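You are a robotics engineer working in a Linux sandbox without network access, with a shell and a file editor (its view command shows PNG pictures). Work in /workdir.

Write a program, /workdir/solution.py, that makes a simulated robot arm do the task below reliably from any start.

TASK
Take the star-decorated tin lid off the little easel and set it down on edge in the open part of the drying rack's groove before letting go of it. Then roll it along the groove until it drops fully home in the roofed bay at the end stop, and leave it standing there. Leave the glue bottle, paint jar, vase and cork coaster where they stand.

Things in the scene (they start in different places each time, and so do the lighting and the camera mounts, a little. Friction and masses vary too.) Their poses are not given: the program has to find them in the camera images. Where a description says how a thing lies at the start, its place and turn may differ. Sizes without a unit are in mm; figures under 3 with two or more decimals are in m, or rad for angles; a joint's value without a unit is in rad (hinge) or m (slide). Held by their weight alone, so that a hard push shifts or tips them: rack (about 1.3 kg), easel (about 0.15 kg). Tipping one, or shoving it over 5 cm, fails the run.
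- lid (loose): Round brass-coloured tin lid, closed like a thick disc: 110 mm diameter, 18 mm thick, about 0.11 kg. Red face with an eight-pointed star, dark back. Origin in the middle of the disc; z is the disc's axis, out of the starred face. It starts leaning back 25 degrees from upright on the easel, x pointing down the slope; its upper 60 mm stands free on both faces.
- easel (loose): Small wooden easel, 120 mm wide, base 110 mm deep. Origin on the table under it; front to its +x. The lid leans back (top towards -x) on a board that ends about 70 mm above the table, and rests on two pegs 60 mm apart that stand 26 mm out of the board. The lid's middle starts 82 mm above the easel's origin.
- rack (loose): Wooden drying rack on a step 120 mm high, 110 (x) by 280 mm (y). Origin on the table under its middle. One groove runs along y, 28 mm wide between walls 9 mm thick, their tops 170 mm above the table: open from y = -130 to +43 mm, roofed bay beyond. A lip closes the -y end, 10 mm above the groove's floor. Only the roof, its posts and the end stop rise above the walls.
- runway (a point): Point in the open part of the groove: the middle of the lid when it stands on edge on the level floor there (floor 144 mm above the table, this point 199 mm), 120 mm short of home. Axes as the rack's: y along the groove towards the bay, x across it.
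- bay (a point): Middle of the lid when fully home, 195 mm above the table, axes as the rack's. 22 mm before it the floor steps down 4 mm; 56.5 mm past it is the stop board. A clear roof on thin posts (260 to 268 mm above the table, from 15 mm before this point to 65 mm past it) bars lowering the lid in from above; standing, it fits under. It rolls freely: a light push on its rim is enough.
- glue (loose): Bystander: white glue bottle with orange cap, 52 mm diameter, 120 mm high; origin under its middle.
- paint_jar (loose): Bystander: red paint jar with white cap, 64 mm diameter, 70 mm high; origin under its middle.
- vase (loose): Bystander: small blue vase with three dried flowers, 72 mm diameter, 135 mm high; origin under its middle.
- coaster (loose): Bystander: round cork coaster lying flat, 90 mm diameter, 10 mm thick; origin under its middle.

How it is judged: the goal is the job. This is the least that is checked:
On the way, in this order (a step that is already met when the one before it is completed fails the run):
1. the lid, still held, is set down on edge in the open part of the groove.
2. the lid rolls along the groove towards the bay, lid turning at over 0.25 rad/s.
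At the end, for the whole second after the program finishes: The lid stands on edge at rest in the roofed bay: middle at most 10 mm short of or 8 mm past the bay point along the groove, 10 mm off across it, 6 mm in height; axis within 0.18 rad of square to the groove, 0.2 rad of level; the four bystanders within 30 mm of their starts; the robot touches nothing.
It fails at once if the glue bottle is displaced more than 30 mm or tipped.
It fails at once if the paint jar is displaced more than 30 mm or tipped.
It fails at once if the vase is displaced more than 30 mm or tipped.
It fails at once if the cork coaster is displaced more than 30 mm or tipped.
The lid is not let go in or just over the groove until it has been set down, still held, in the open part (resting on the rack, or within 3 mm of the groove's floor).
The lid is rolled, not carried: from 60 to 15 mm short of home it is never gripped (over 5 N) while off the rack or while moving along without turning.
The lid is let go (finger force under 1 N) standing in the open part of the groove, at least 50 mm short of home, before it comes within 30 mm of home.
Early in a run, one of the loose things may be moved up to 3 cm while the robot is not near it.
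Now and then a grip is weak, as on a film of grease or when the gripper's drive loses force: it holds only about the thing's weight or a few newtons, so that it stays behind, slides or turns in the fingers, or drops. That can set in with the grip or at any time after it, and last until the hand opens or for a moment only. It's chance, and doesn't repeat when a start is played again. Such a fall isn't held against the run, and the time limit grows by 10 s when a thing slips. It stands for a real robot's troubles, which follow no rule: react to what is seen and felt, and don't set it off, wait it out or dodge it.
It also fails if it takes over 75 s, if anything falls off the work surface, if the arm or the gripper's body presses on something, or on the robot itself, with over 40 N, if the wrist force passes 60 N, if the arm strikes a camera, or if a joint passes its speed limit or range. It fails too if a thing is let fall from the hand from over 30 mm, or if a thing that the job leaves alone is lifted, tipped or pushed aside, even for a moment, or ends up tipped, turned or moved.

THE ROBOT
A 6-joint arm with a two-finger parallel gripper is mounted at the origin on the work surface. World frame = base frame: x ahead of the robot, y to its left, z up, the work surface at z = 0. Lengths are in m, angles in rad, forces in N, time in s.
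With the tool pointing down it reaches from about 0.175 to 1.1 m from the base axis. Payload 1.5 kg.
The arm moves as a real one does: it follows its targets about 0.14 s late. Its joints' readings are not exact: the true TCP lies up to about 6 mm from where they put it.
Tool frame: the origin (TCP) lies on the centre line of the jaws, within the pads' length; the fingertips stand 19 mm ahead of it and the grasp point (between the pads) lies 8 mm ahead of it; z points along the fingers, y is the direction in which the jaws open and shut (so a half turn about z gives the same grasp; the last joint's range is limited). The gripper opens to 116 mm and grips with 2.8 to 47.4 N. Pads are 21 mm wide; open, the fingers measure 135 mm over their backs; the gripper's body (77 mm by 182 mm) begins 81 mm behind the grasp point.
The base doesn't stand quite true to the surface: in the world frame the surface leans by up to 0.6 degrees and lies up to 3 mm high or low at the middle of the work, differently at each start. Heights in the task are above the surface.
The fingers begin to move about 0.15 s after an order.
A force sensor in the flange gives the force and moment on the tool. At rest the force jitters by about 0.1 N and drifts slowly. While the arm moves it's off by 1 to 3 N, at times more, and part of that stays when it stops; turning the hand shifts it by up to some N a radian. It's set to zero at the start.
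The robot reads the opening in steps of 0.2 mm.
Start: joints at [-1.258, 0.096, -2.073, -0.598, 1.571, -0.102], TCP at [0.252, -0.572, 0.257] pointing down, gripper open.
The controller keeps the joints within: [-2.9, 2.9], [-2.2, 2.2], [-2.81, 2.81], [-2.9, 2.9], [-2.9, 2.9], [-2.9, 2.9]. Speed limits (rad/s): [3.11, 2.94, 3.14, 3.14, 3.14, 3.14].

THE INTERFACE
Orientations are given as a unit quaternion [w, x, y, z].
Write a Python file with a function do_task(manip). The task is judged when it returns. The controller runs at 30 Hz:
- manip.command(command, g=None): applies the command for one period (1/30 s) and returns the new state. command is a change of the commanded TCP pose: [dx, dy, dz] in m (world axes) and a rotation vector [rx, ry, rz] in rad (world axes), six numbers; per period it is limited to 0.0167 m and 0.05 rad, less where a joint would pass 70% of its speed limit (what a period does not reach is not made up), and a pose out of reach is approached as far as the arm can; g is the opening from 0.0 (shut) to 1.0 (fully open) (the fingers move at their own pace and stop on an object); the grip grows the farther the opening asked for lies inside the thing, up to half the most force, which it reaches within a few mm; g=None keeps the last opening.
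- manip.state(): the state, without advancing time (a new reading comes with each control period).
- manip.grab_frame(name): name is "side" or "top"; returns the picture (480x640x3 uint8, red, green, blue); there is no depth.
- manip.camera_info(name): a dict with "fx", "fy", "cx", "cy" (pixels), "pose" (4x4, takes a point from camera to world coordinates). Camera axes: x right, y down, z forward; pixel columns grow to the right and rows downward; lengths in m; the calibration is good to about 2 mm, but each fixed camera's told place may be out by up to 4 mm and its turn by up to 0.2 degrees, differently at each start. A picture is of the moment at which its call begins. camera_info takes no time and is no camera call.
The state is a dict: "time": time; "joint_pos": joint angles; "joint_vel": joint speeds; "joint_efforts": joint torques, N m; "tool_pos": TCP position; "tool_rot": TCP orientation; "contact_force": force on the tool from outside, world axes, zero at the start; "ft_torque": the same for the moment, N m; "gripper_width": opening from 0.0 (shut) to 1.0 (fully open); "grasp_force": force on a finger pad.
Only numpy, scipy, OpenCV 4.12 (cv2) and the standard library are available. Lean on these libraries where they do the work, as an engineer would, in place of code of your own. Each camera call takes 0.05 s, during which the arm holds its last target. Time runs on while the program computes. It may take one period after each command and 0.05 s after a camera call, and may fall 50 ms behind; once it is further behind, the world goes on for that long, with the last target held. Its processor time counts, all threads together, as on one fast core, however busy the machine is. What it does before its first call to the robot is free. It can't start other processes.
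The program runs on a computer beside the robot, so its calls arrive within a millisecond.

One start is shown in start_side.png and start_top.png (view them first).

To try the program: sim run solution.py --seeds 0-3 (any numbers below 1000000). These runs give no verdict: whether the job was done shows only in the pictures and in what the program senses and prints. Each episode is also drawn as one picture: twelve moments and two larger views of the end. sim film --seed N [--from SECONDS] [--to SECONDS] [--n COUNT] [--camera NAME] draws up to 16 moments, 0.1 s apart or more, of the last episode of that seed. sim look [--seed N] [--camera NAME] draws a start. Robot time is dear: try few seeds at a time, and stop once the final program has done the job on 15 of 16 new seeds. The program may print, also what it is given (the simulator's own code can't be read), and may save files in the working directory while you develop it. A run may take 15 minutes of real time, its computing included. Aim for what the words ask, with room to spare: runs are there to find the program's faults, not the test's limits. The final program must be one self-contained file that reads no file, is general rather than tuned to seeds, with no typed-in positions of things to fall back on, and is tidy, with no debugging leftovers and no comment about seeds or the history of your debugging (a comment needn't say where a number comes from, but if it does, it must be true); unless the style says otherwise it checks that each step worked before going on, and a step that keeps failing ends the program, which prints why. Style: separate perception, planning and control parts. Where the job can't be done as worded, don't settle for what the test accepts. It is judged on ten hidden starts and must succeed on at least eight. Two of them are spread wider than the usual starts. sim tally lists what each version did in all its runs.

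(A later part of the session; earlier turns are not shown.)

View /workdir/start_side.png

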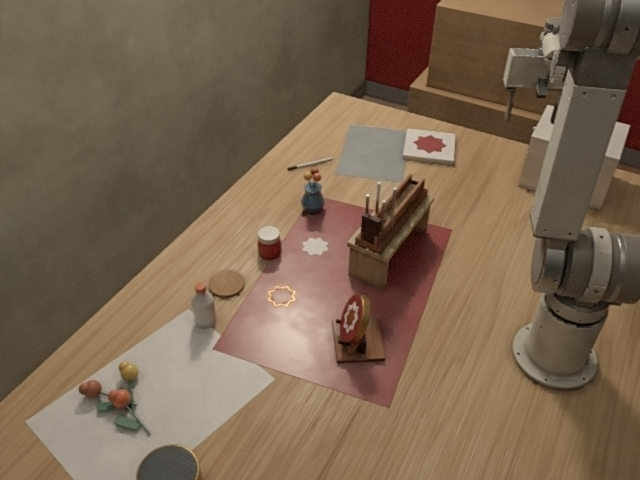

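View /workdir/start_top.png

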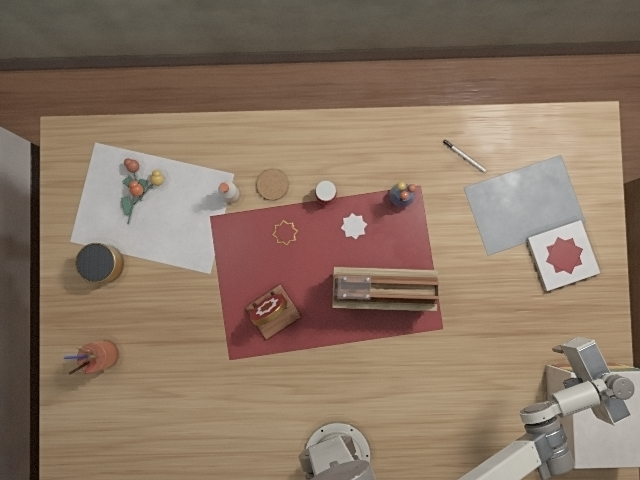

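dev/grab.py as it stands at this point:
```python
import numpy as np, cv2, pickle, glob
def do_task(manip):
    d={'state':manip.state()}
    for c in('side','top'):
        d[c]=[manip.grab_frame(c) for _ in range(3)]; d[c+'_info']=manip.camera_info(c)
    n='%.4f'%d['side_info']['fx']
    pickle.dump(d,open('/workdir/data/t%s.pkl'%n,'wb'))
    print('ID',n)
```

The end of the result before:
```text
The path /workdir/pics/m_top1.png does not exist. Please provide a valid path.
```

```bash
cd /workdir; head -20 dev/g.log; rm data/*; sed -i "s/n='%.4f'%d\['side_info'\]\['fx'\]/n='%.7f'%d['side_info']['pose'][0,3]/" dev/grab.py
sim run dev/grab.py --seeds 0-23 > dev/g.log; cat > dev/ren.py <<'E'
import re,os
t=open('/workdir/dev/g.log').read()
for s,i in re.findall(r'seed (\d+):.*?ID (\S+)',t,re.S):
    os.rename(f'/workdir/data/t{i}.pkl',f'/workdir/data/s{int(s):03d}.pkl')
E
python3 dev/ren.py; python3 - <<'E'
import pickle,glob,cv2,numpy as np
D=[pickle.load(open(f,'rb')) for f in sorted(glob.glob('/workdir/data/s*.pkl'))]
for c,(x0,y0,x1,y1) in (('top',(170,150,500,400)),('side',(180,140,510,410))):
  for h in range(2):
    T=[cv2.resize(d[c][0][y0:y1,x0:x1,::-1],None,fx=1.4,fy=1.4,interpolation=cv2.INTER_CUBIC) for d in D[h*12:h*12+12]]
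    cv2.imwrite(f'/workdir/pics/m_{c}{h}.png',np.vstack([np.hstack(T[i:i+4]) for i in range(0,12,4)]))
E
ls data pics
```

```text
seed 0: ran (1.6 s)
  peaks (forces smoothed over 0.04 s; joint_speed as a share of its limit): {'wrist_N': 0.02, 'joint_speed': 0.0}
  printed:
    ID 627.8431
seed 1: ran (1.6 s)
  peaks (forces smoothed over 0.04 s; joint_speed as a share of its limit): {'wrist_N': 0.03, 'joint_speed': 0.0}
  printed:
    ID 627.8431
seed 2: ran (1.6 s)
  peaks (forces smoothed over 0.04 s; joint_speed as a share of its limit): {'wrist_N': 0.03, 'joint_speed': 0.0}
  printed:
    ID 627.8431
seed 3: ran (1.6 s)
  peaks (forces smoothed over 0.04 s; joint_speed as a share of its limit): {'wrist_N': 0.02, 'joint_speed': 0.0}
  printed:
    ID 627.8431
seed 4: ran (1.6 s)
  peaks (forces smoothed over 0.04 s; joint_speed as a share of its limit): {'wrist_N': 0.03, 'joint_speed': 0.0}
  printed:
    ID 627.8431
data:
s000.pkl
s001.pkl
s002.pkl
s003.pkl
s004.pkl
s005.pkl
s006.pkl
s007.pkl
s008.pkl
s009.pkl
s010.pkl
s011.pkl
s012.pkl
s013.pkl
s014.pkl
s015.pkl
s016.pkl
s017.pkl
s018.pkl
s019.pkl
s020.pkl
s021.pkl
s022.pkl
s023.pkl

pics:
look_1.png
m_side0.png
m_side1.png
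m_top0.png
m_top1.png
```

View /workdir/pics/m_top0.png

View /workdir/pics/m_side0.png

View /workdir/pics/m_top1.png

View /workdir/pics/m_side1.png

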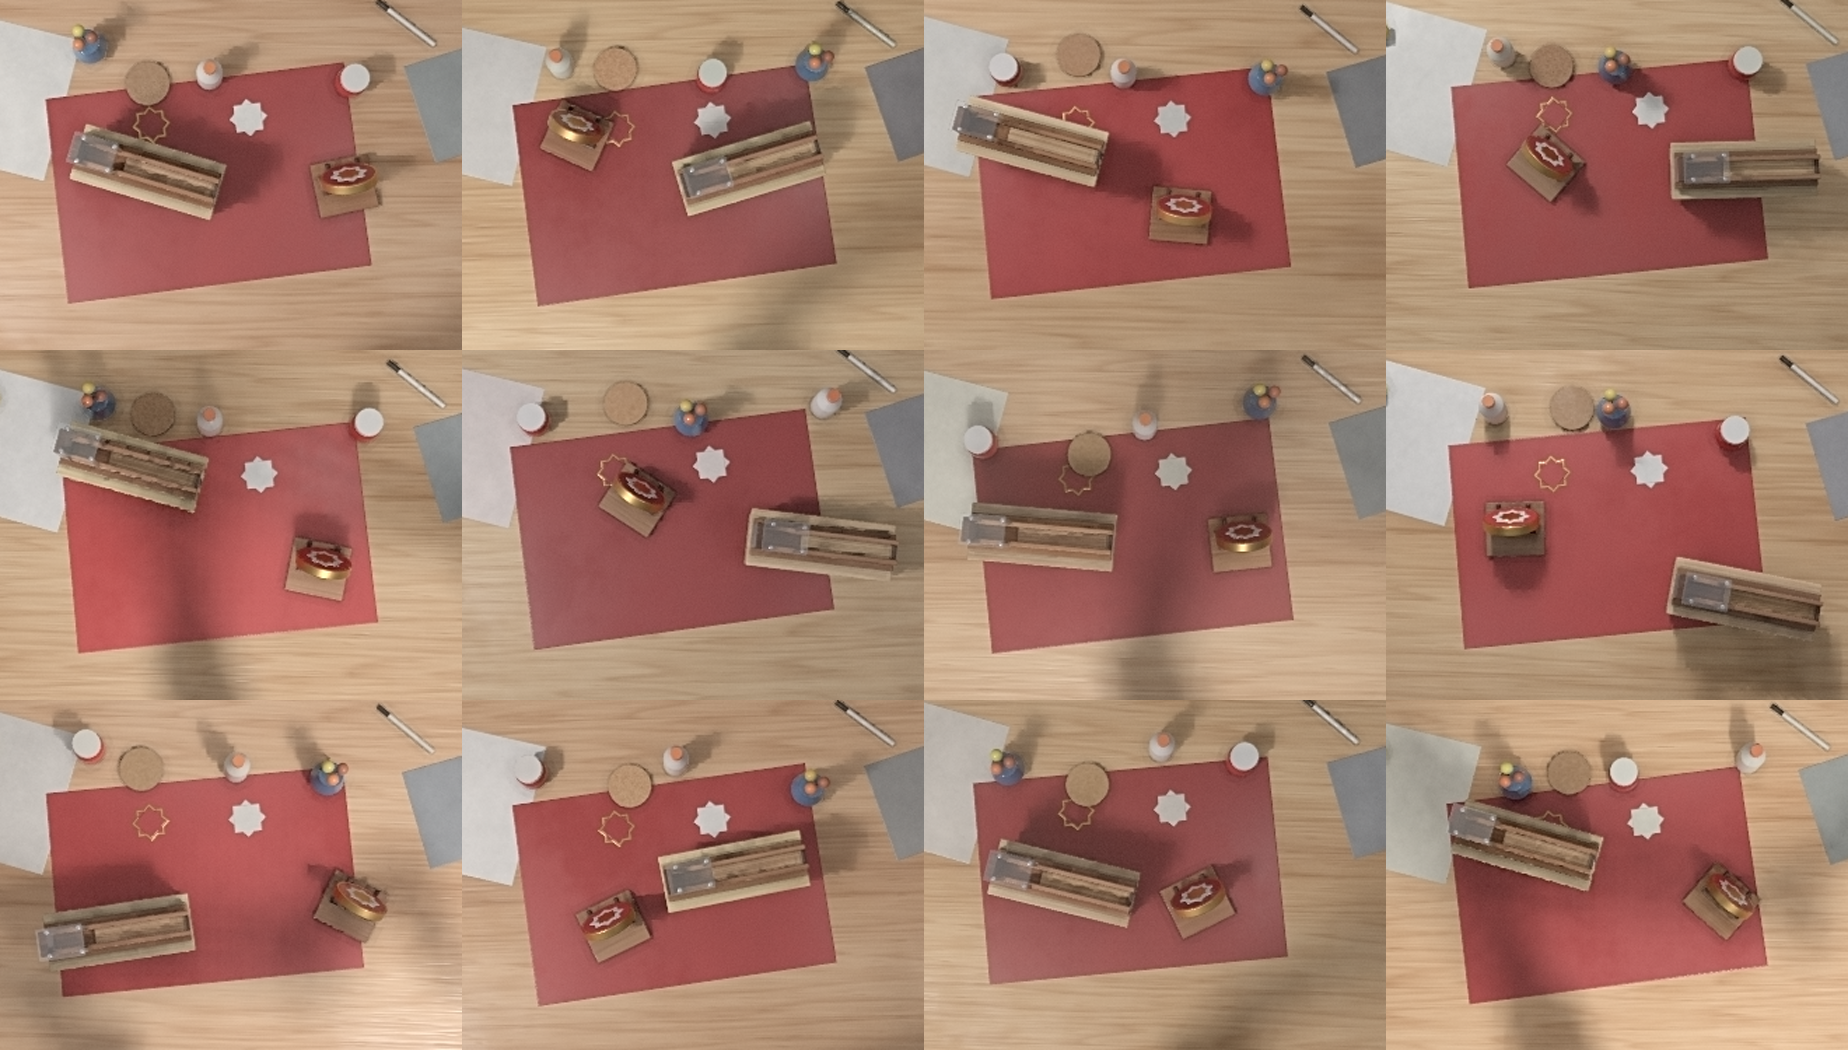

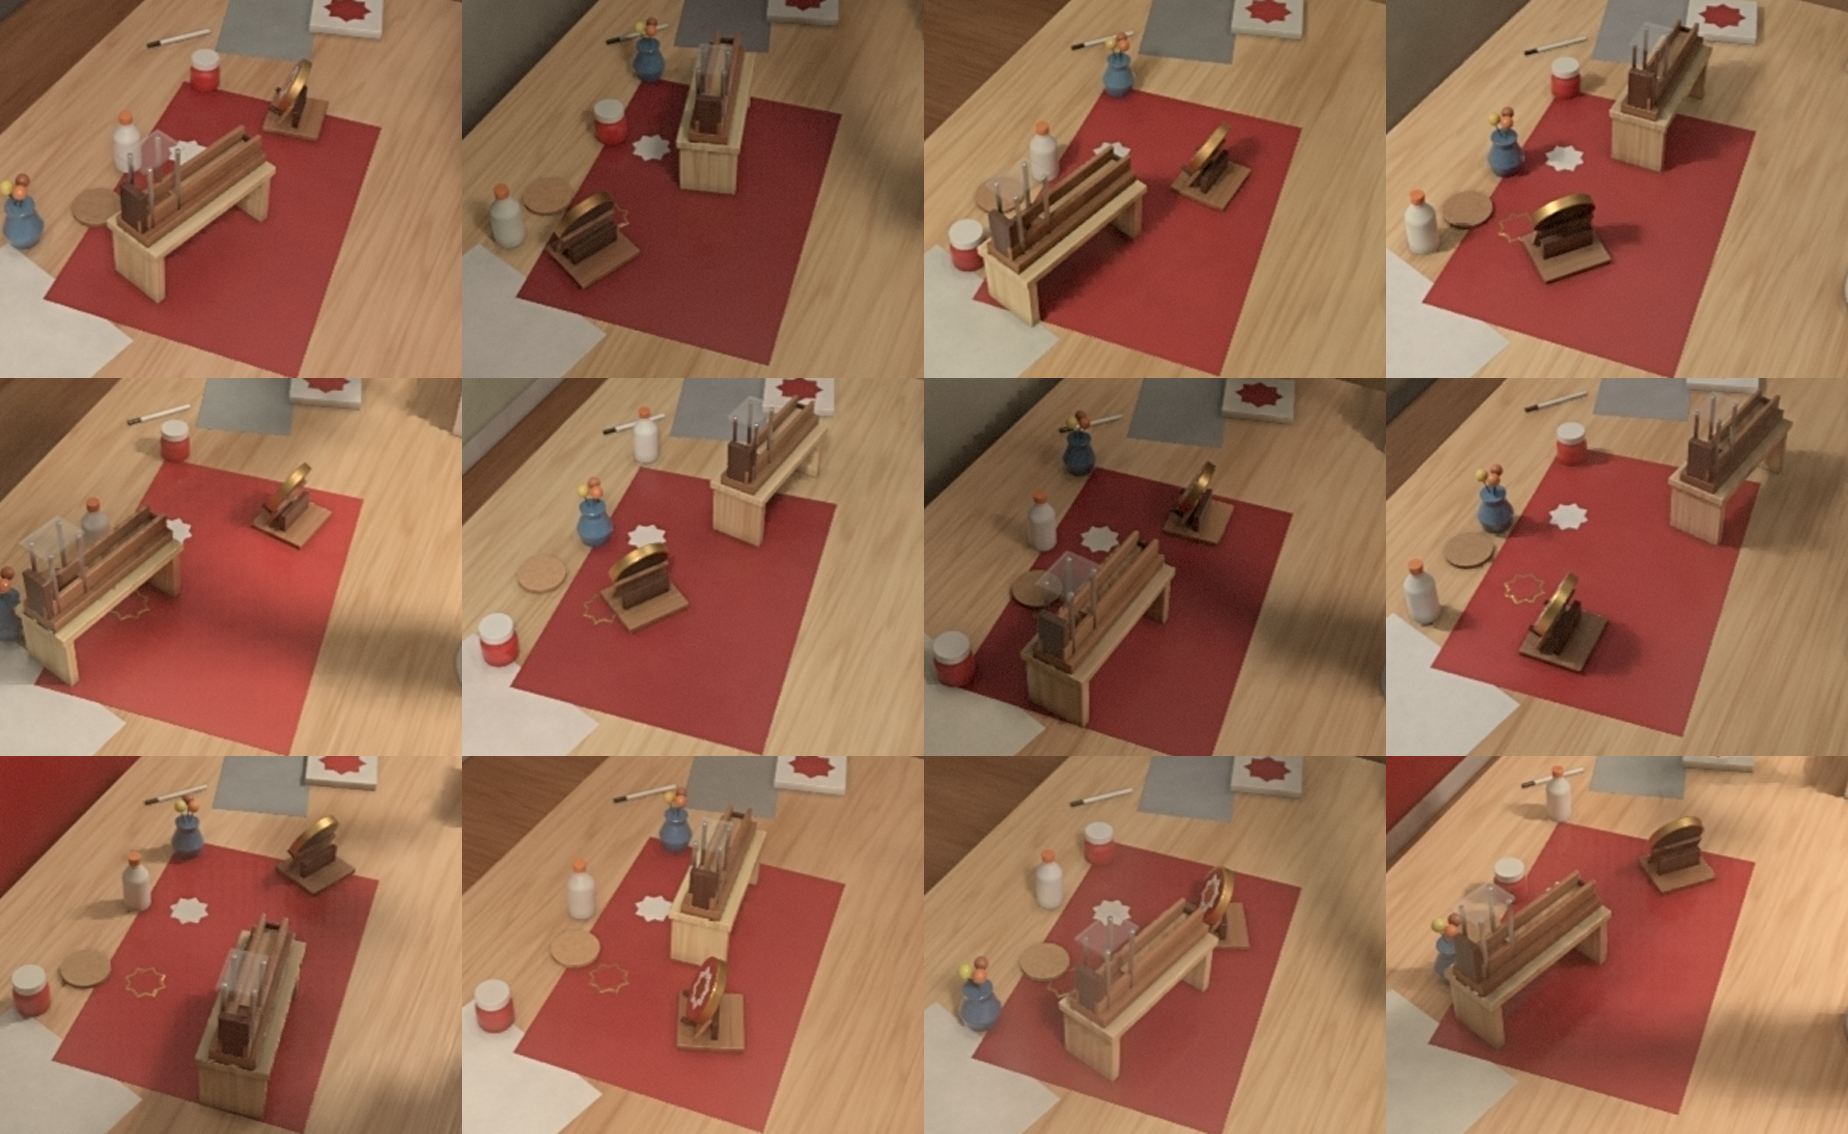

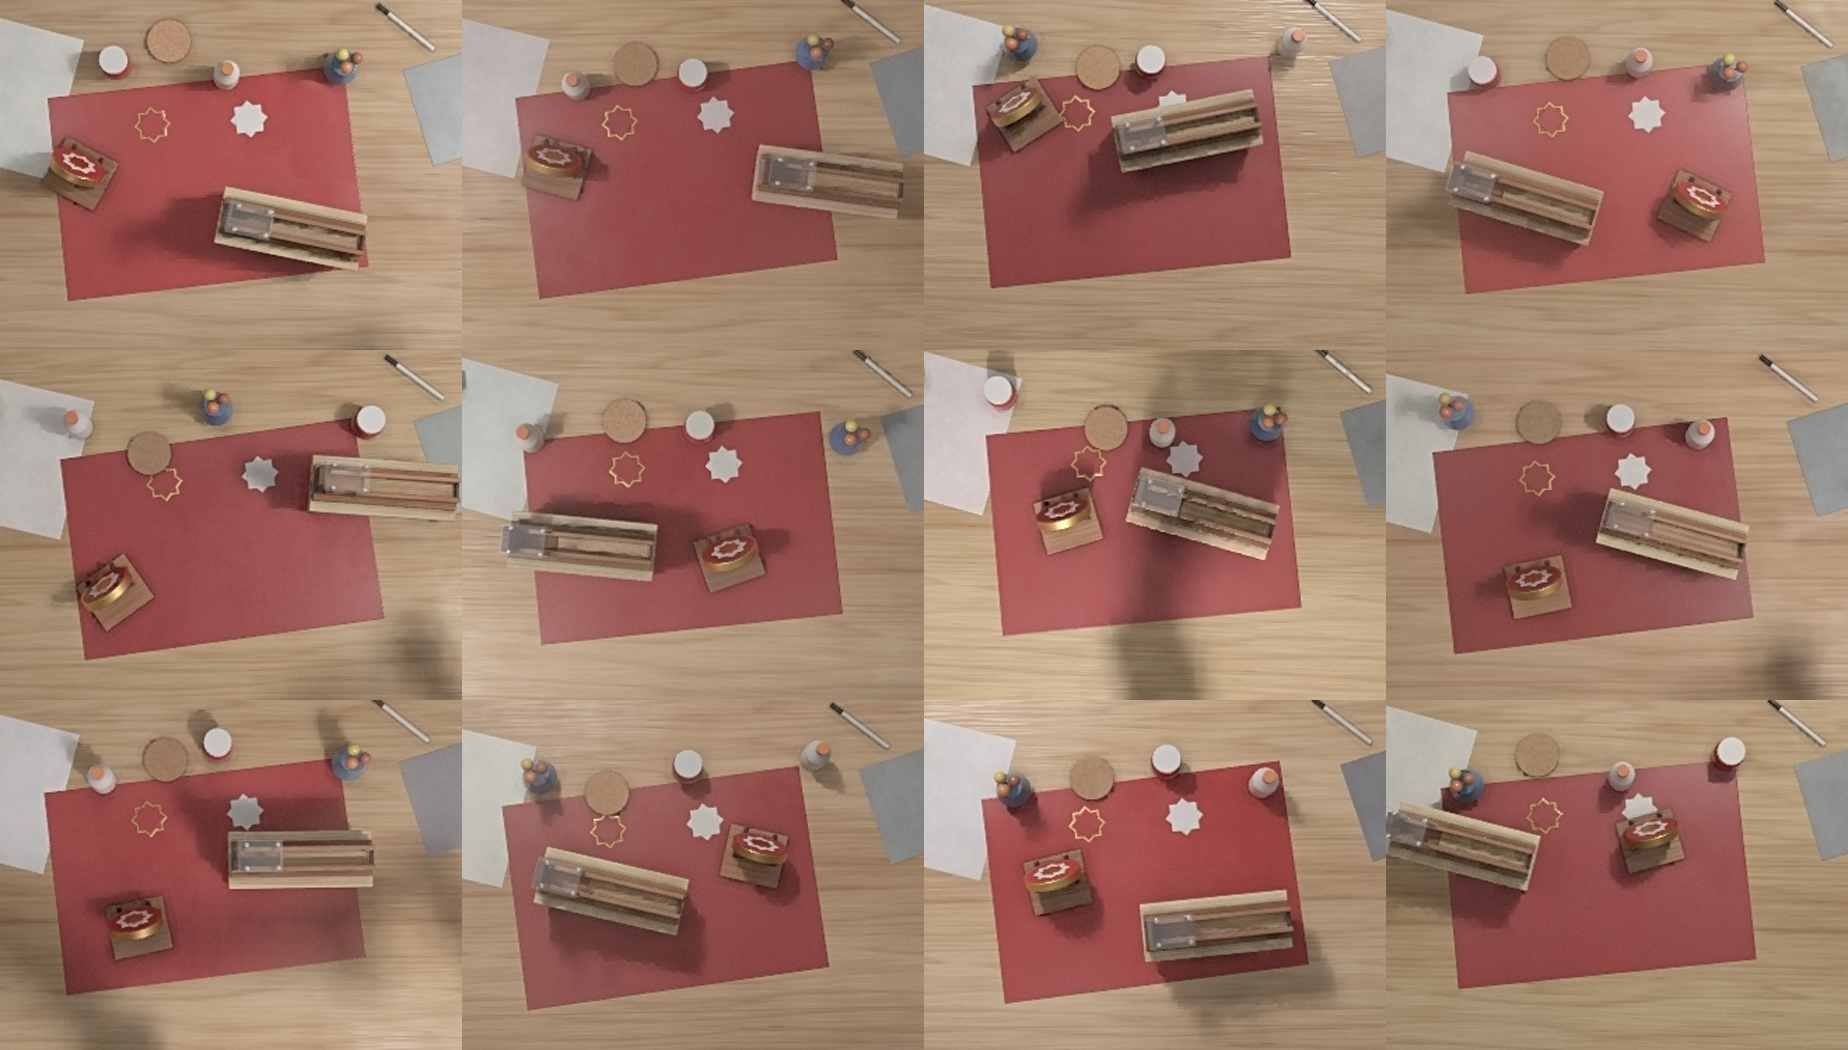

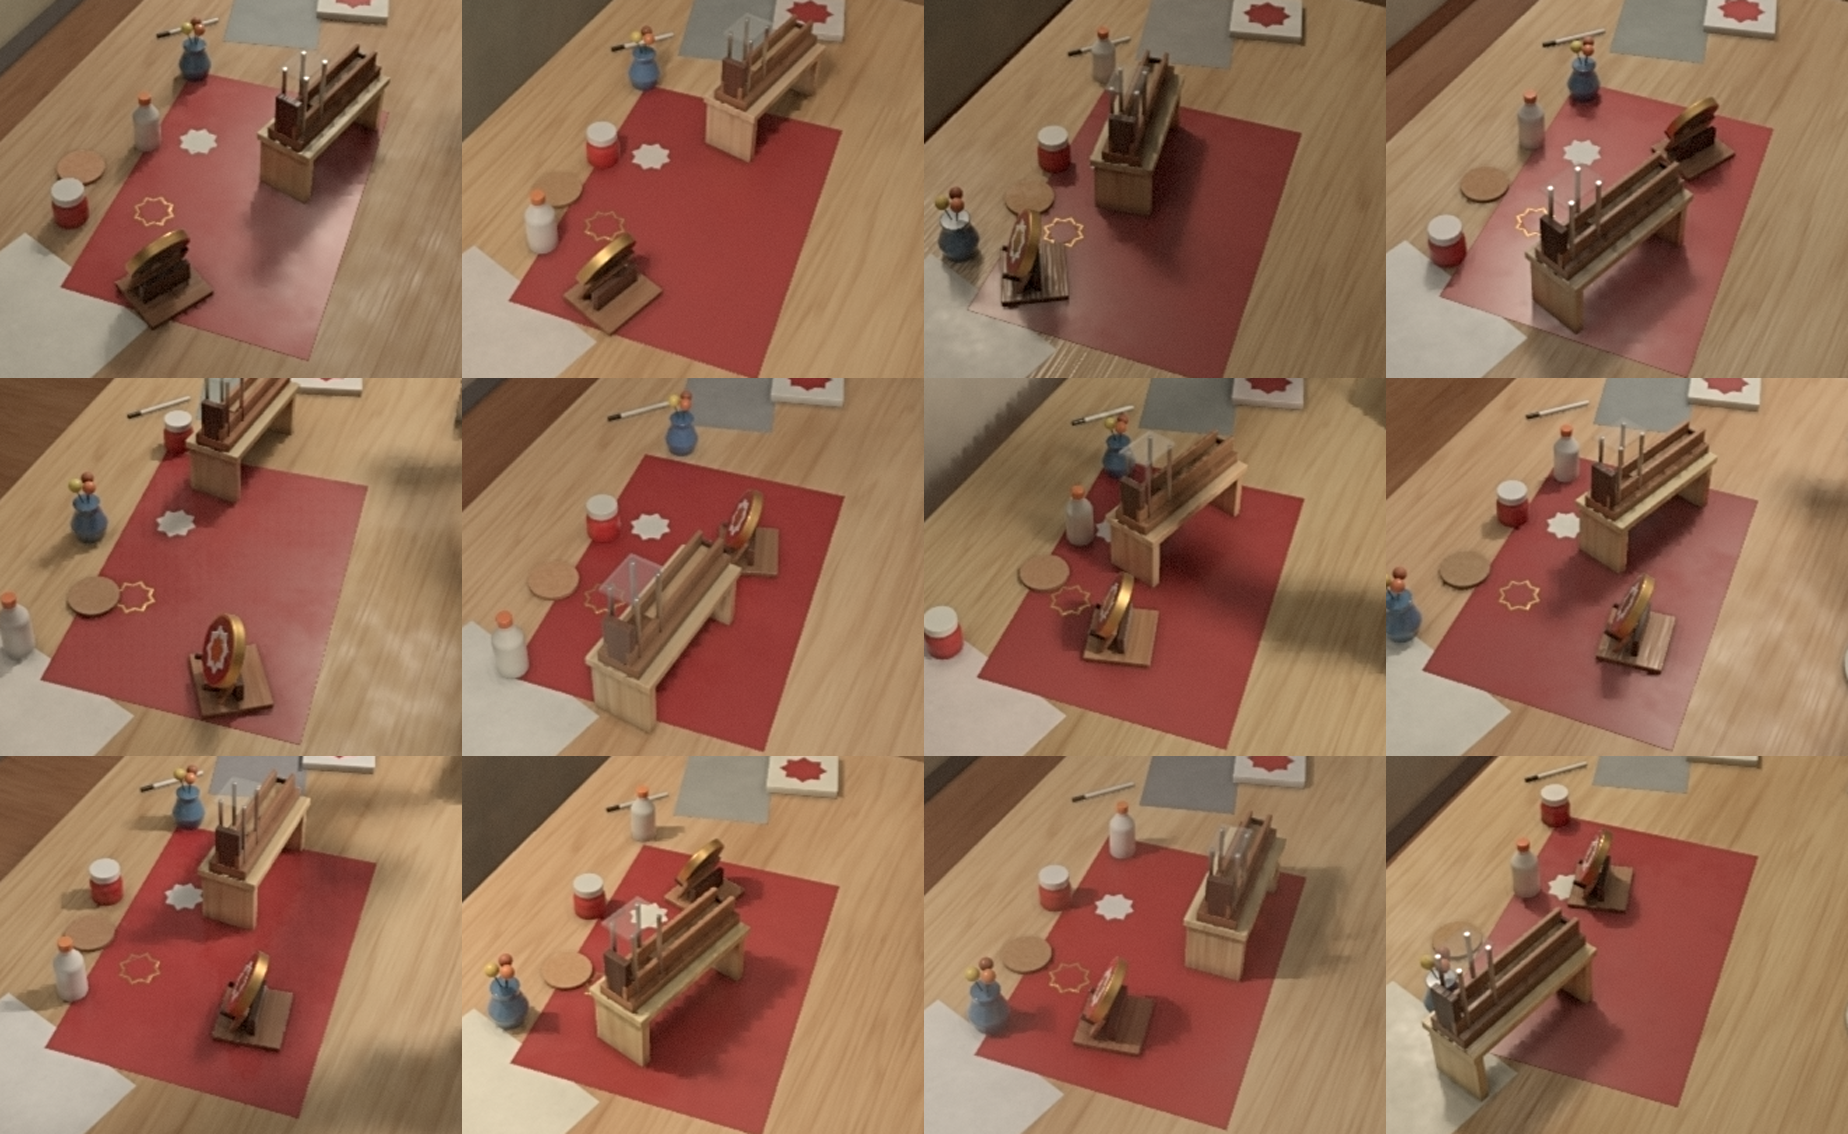

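```bash
cd /workdir; cat > dev/zoom.py <<'E'
import pickle,glob,cv2,numpy as np
def L(s): return pickle.load(open('/workdir/data/s%03d.pkl'%s,'rb'))
def z(s,c,x,y,w,h,f):
    im=np.mean(L(s)[c],0)
    im=(255*(im/255)**0.75).astype(np.uint8)
    return cv2.resize(im[y-h//2:y+h//2,x-w//2:x+w//2,::-1],None,fx=f,fy=f,interpolation=cv2.INTER_CUBIC)
if __name__=='__main__':
    a=np.hstack([z(0,'side',318,288,140,140,6),z(17,'side',315,312,140,140,6)])
    b=np.hstack([z(0,'top',277,272,140,80,6),z(20,'top',385,263,140,80,6)])
    cv2.imwrite('pics/z1.png',np.vstack([a,b]))
    a=np.hstack([z(16,'side',343,345,90,90,6),z(7,'side',305,315,90,90,6),z(5,'side',308,288,90,90,6)])
    b=np.hstack([z(16,'top',251,323,60,60,9),z(7,'top',261,277,60,60,9),z(5,'top',296,255,60,60,9)])
    cv2.imwrite('pics/z2.png',np.vstack([a,b]))
    d=L(0); print(np.std(np.array(d['top'],float),0).mean())
E
python3 dev/zoom.py
```

View /workdir/pics/z1.png

View /workdir/pics/z2.png

```text
0.9994350071922122
```

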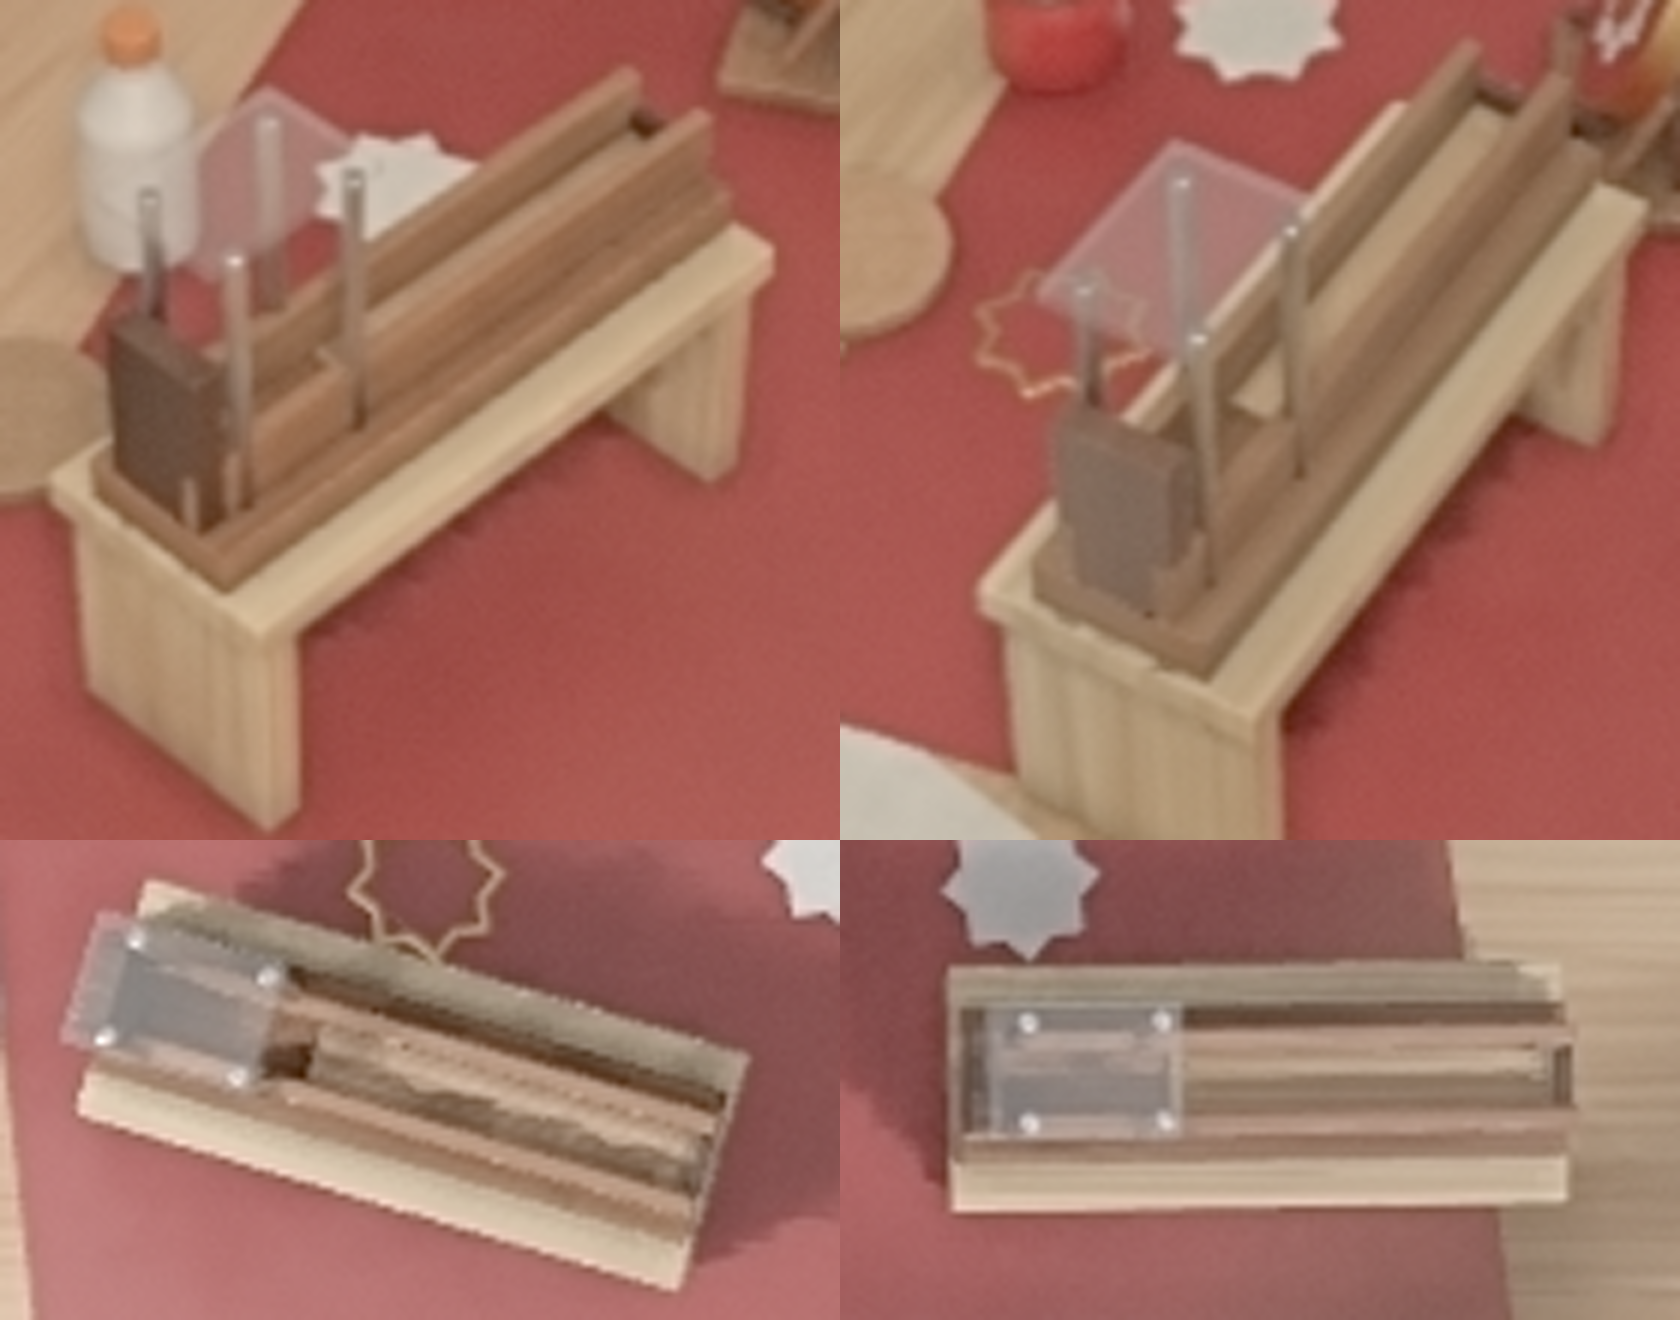

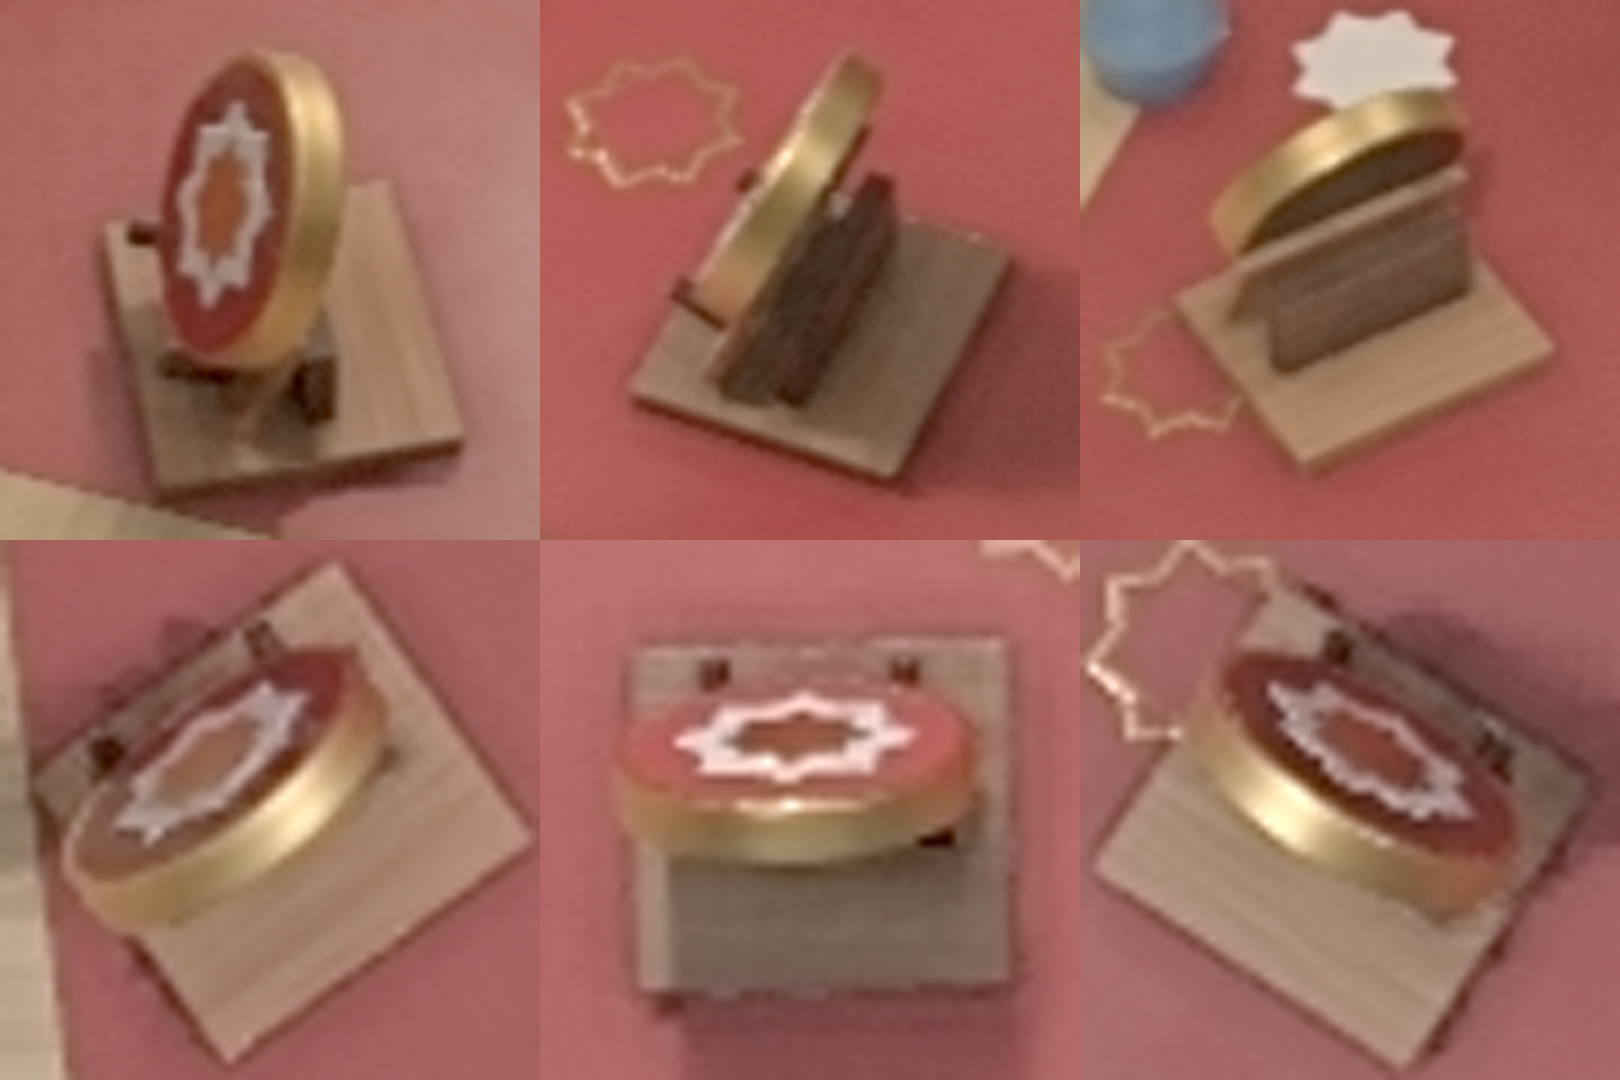

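```bash
cd /workdir; cat > dev/air.py <<'E'
import numpy as np, cv2, pickle
from scipy.spatial.transform import Rotation as Rot
def do_task(m):
    s=m.state(); P=[s['tool_pos'].copy(),Rot.from_quat(s['tool_rot'],scalar_first=True)]
    log=[];shots=[]
    def go(p,R,T,g=None):
        p0,R0=P[0].copy(),P[1]; rv=(R*R0.inv()).as_rotvec(); n=int(T*30); u0=0
        for i in range(1,n+16):
            t=min(1,i/n);u=t**3*(10-15*t+6*t*t)
            s=m.command(np.r_[(np.array(p)-p0)*(u-u0),rv*(u-u0)],g);u0=u;log.append(s)
        P[0]=np.array(p,float);P[1]=R
        print(np.round((s['tool_pos']-p)*1000,1),np.round((Rot.from_quat(s['tool_rot'],scalar_first=True)*R.inv()).as_rotvec(),4),s['joint_pos'].round(2),s['contact_force'].round(2),s['ft_torque'].round(3),s['gripper_width'])
        d={'state':s}
        for c in('side','top'): d[c]=[m.grab_frame(c) for _ in range(2)]; d[c+'_info']=m.camera_info(c)
        shots.append(d)
    def ori(yaw,tilt=0,roll=0,sg=1):
        return Rot.from_euler('z',yaw)*Rot.from_euler('y',-tilt)*Rot.from_euler('x',roll)*Rot.from_matrix(np.array([[0,-sg,0],[-sg,0,0],[0,0,-1.]]).T)
    go(P[0]+[0,0,.15],P[1],0.8)
    go([.45,-.2,.38],ori(0),1.8,0.5)
    go([.45,-.2,.30],ori(0.3,.436),1.2,0.5)
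    go([.45,.25,.36],ori(-.5,.436),1.8,0.5)
    go([.5,.1,.36],ori(0.2),1.5,0.15)
    go([.5,.1,.36],ori(0.2,0,.45),1.0,0.0)
    go([.4,-.1,.36],ori(0.2+1.57,0,.8),2.0,1.0)
    go([.4,-.1,.36],ori(0.2+1.57,0,-.6),2.0,1.0)
    pickle.dump((log,shots),open('/workdir/data/air.pkl','wb'))
E
sim run dev/air.py --seeds 0; python3 - <<'E'
import pickle,cv2,numpy as np
log,sh=pickle.load(open('/workdir/data/air.pkl','rb'))
rows=[]
for c in('side','top'):
  T=[]
  for d in sh:
    i=d[c+'_info'];p=np.linalg.inv(i['pose'])@np.r_[d['state']['tool_pos']+[0,0,.06],1];u=(i['fx']*p[0]/p[2]+i['cx'],i['fy']*p[1]/p[2]+i['cy'])
    T.append(cv2.resize(cv2.getRectSubPix(d[c][0][...,::-1].copy(),(190,190),u),None,fx=2.5,fy=2.5,interpolation=cv2.INTER_CUBIC))
  rows+=[np.hstack(T[:4]),np.hstack(T[4:])]
cv2.imwrite('/workdir/pics/air.png',np.vstack(rows))
E
```

View /workdir/pics/air.png

```text
seed 0: ran (19.07 s, 0.07 s of it while the program computed)
  peaks (forces smoothed over 0.04 s; joint_speed as a share of its limit): {'wrist_N': 1.35, 'joint_speed': 0.67}
  printed:
    [ 0.1 -0.2  0.1] [-0.0007 -0.0002 -0.    ] [-1.26 -0.05 -1.89 -0.27  1.57 -0.1 ] [ 0.   -0.16 -0.08] [-0.008 -0.005 -0.005] 0.9992932253059819
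    [-0.2 -1.   1. ] [-0.0015  0.0002 -0.0014] [-0.55 -0.34 -2.17 -0.27  1.57  1.02] [ 1.98 -0.92 -0.16] [-0.04  -0.062 -0.006] 0.49964661265299093
    [ 0.4 -0.4  1.3] [-0.0021 -0.0009 -0.0003] [-0.71 -0.33 -2.49 -0.83  1.94  0.6 ] [0.27 0.13 1.35] [-0.081  0.266 -0.009] 0.49964661265299093
    [ 0.1 -1.   0.6] [-0.0008  0.0006 -0.0015] [ 0.54 -0.31 -2.33 -0.68  1.2   2.57] [ 4.14 -3.16  1.14] [0.053 0.145 0.001] 0.49964661265299093
    [-0.  -0.2  0.8] [-0.0017 -0.0003  0.0005] [ 0.07 -0.28 -2.18 -0.33  1.57  1.44] [ 1.    0.03 -0.01] [ 0.005 -0.051 -0.001] 0.150336148939838
    [ 0.1 -0.3  0.9] [-0.0016 -0.0004  0.0004] [-0.11 -0.25 -2.15 -0.18  2.    1.23] [ 1.33 -0.77  1.72] [-0.291 -0.118 -0.02 ] 0.004421651439406999
    [-0.1 -0.4  0.9] [ 0.0006 -0.0003 -0.0001] [-0.24 -0.09 -1.92  0.49  1.26 -0.31] [-5.34 -3.33  3.52] [ 0.046 -0.29   0.1  ] 0.9992932253059819
    [ 0.3 -0.2  1.5] [-0.0007 -0.0026  0.0007] [-0.64 -0.76 -2.65 -0.76  2.   -0.74] [-5.73 -3.41 -2.77] [-0.199  0.599  0.023] 0.9992932253059819
seed 0 drawn, picture: /workdir/pics/film_51_0.png
1 run
```

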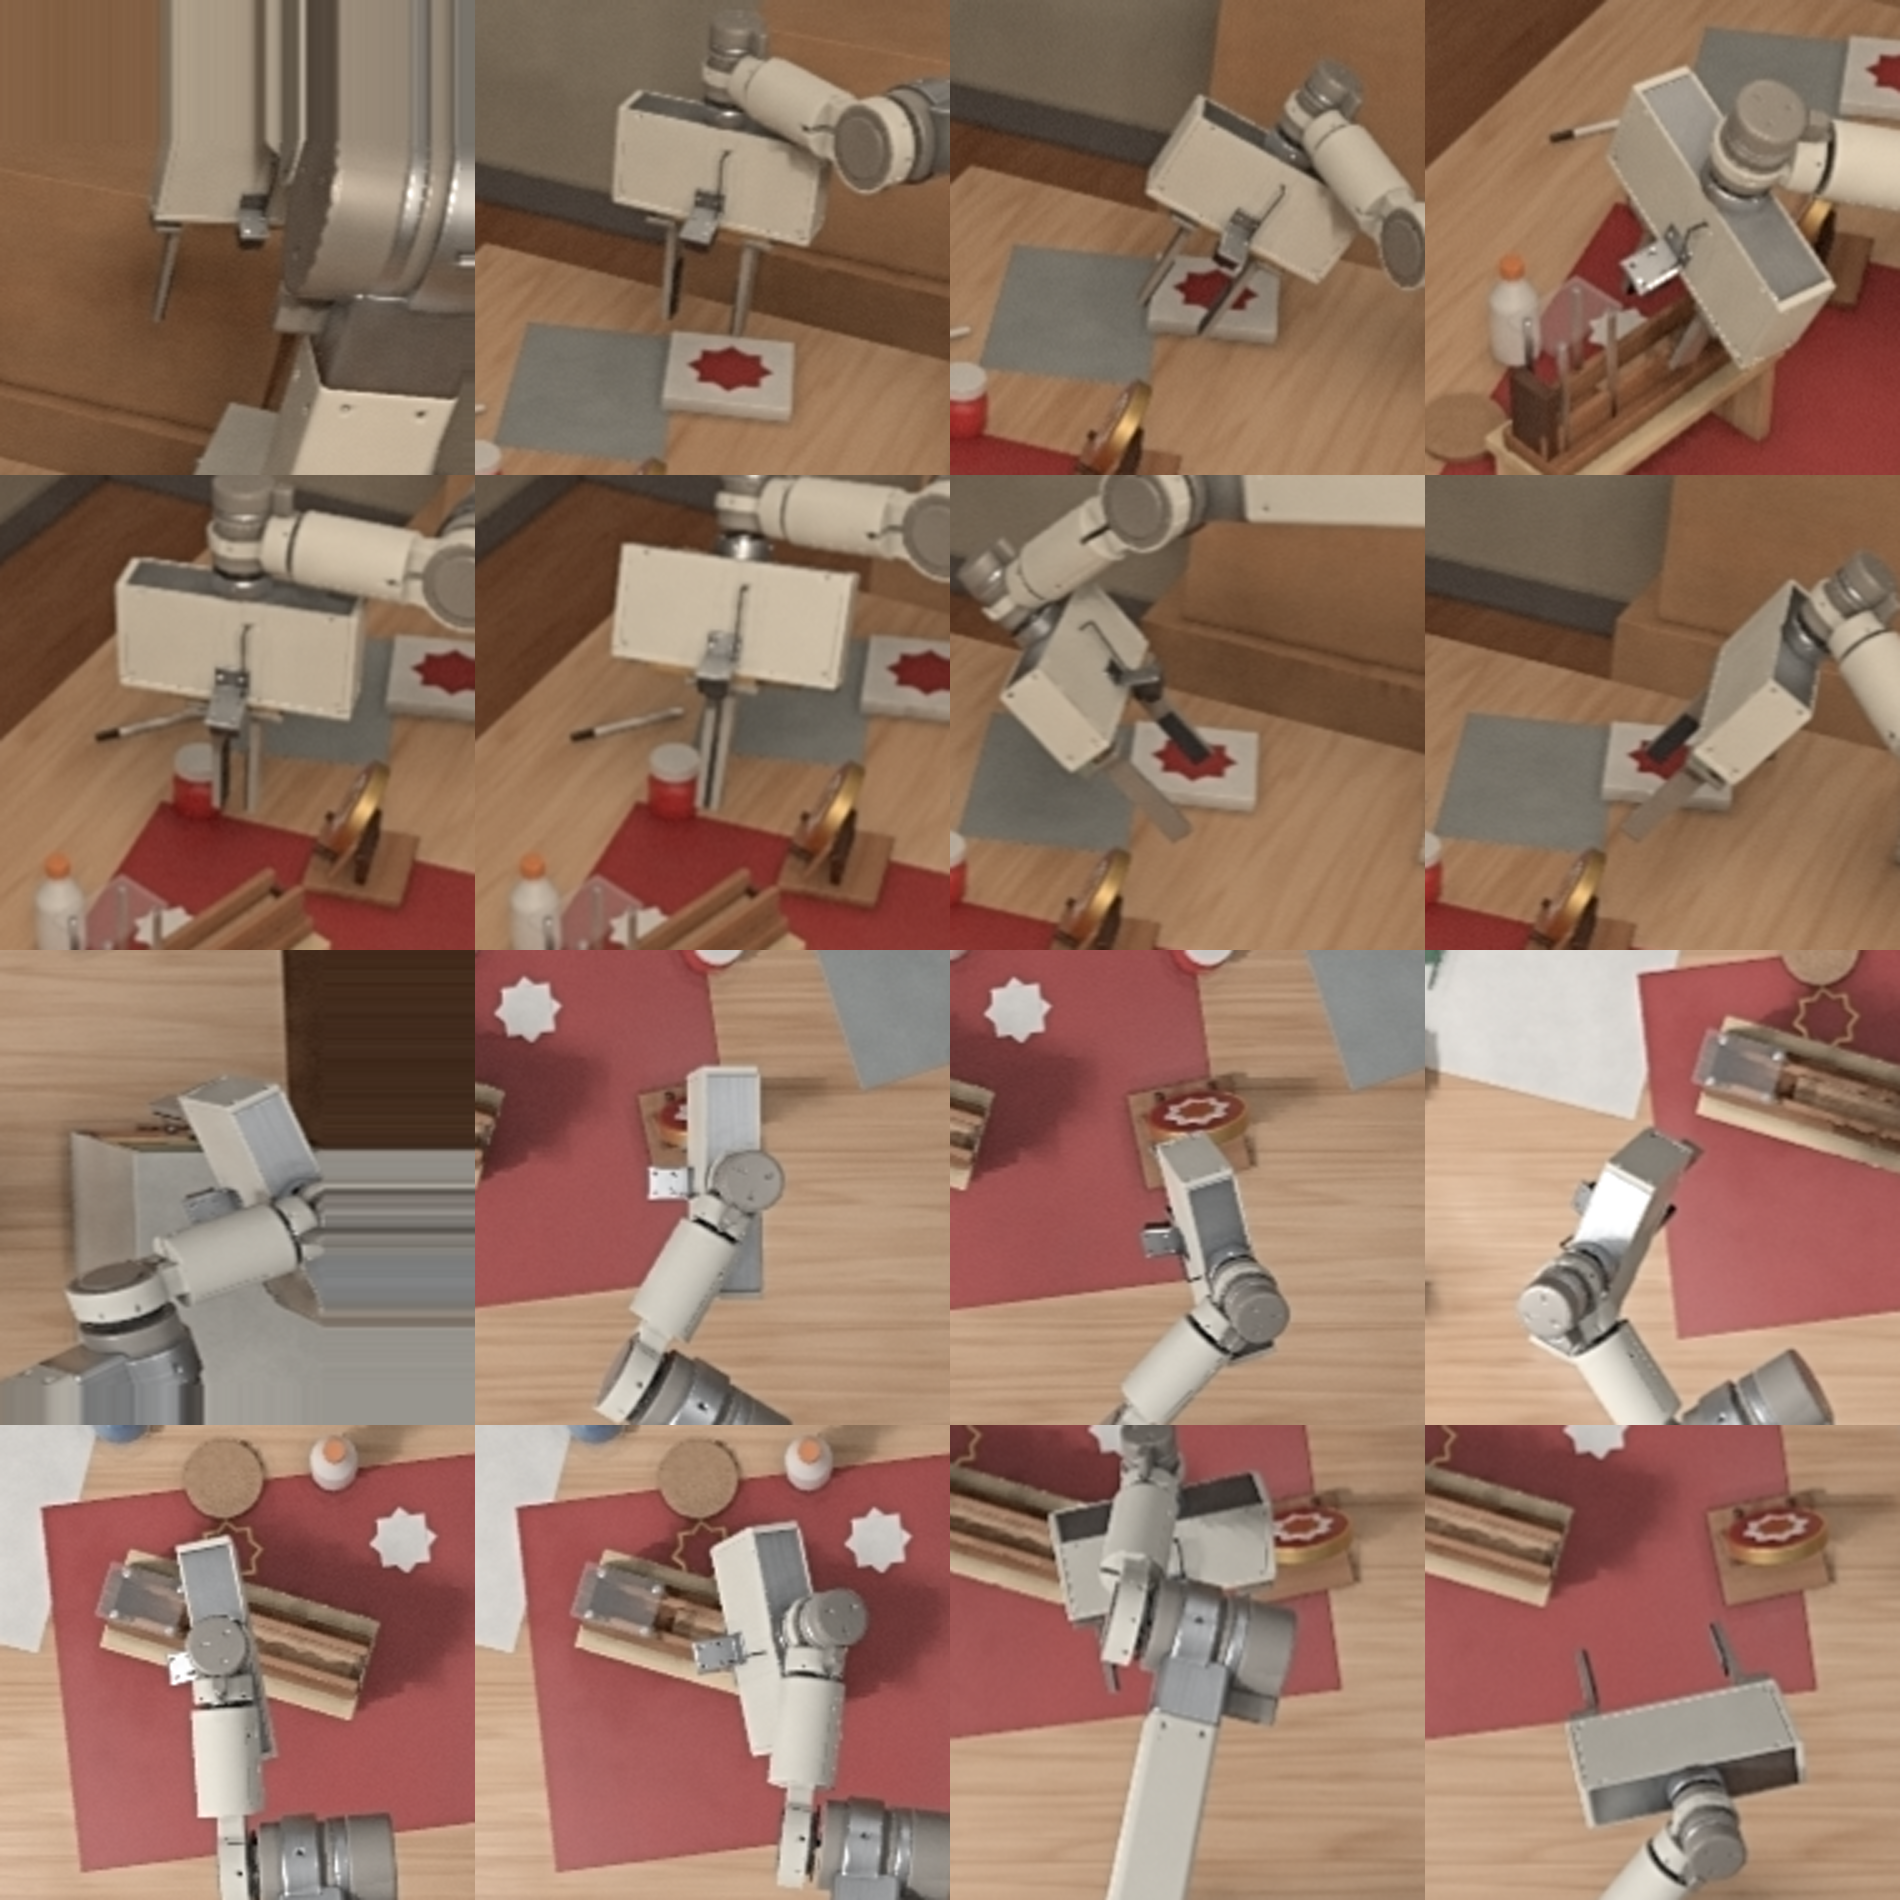

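```bash
cd /workdir; cat > dev/kin.py <<'E'
import pickle,numpy as np
from scipy.spatial.transform import Rotation as Rot
from scipy.optimize import least_squares
log,sh=pickle.load(open('data/air.pkl','rb'))
Q=np.array([s['joint_pos'] for s in log]);P=np.array([s['tool_pos'] for s in log]);R=Rot.from_quat([s['tool_rot'] for s in log],scalar_first=True)
def E(a,q): return Rot.from_euler(a,q)
import itertools
for s5,s6 in itertools.product((1,-1),(1,-1)):
  R1=E('z',Q[:,0]);R2=R1*E('y',Q[:,1]);R3=R2*E('y',-Q[:,2]);R4=R3*E('y',Q[:,3]);R5=R4*E('z',s5*(Q[:,4]-np.pi/2));R6=R5*E('x',s6*Q[:,5])
  C=(R6.inv()*R); e=(C*C.mean().inv()).magnitude().max(); print(s5,s6,e)
  if e<.02:
    print(C.mean().as_matrix().round(3))
    M=[r.as_matrix() for r in(R1,R2,R3,R4,R5)]
    cols=[M[0][:,:,0],M[0][:,:,1],M[0][:,:,2],M[1][:,:,0],M[1][:,:,2],M[2][:,:,0],M[2][:,:,2],M[3][:,:,0],M[3][:,:,2],M[4][:,:,0],M[4][:,:,1]]
    A=np.stack(cols,-1).reshape(-1,len(cols));x=np.linalg.lstsq(A,P.ravel(),rcond=None)[0];print(x.round(4),np.abs(A@x-P.ravel()).max())
F=np.array([s['contact_force'] for s in log]);W=np.array([s['gripper_width'] for s in log]);print(F[::6].round(1)[:40]);print(W[38:70].round(3))
E
python3 dev/kin.py
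```

```text
1 1 7.646314693037603e-16
[[ 0. -0.  1.]
 [ 0. -1. -0.]
 [ 1.  0.  0.]]
[ 0.      0.0639  0.287   0.      0.4728 -0.      0.4937  0.      0.1685
  0.2223 -0.    ] 2.0886070650760757e-15
1 -1 3.128405487891576
-1 1 0.8244825010701822
-1 -1 3.1380617060257774
[[ 0.3  0.1 -0.1]
 [-0.6 -0.2 -1.4]
 [-0.3 -0.4 -0.5]
 [-0.5  0.9 -0.3]
 [-0.6 -0.2  1.1]
 [ 0.2  0.2  0. ]
 [ 0.1 -0.1 -0.5]
 [-0.1 -0.   0. ]
 [-0.3 -0.6 -0.1]
 [ 0.6 -0.2 -0. ]
 [-0.1 -0.2  0.2]
 [ 1.  -0.3 -1.1]
 [ 1.2 -0.7 -0.1]
 [ 2.1  0.4 -0.1]
 [ 2.7 -1.1  0.6]
 [ 2.4 -0.9 -0.6]
 [ 1.8 -1.   0.1]
 [ 1.6 -1.  -0.6]
 [ 1.6 -0.7  0.1]
 [ 2.1 -1.4  0.4]
 [ 1.8 -0.4  0.5]
 [ 2.2 -0.2  0.8]
 [ 1.2 -0.5  0.6]
 [ 0.9 -0.4  1. ]
 [ 0.5 -0.4  1.6]
 [ 0.4  0.2  1.3]
 [ 0.3  0.   1.5]
 [ 0.7  0.   1.4]
 [ 0.1 -1.5  1.3]
 [ 0.3 -1.4  0.8]
 [ 1.2 -1.4  1.1]
 [ 3.  -2.2  2.2]
 [ 3.7 -2.8  1.8]
 [ 3.5 -0.4  1. ]
 [ 3.7 -1.5  1.4]
 [ 3.8 -2.5  1.2]
 [ 4.  -2.9  1.4]
 [ 3.9 -3.4  1.1]
 [ 3.9 -3.4  1.3]
 [ 4.1 -3.7  0.8]]
[0.999 0.999 0.999 0.999 0.999 0.996 0.976 0.946 0.914 0.877 0.842 0.803
 0.766 0.73  0.691 0.654 0.616 0.579 0.542 0.52  0.51  0.506 0.503 0.501
 0.501 0.5   0.5   0.5   0.5   0.5   0.5   0.5  ]
```

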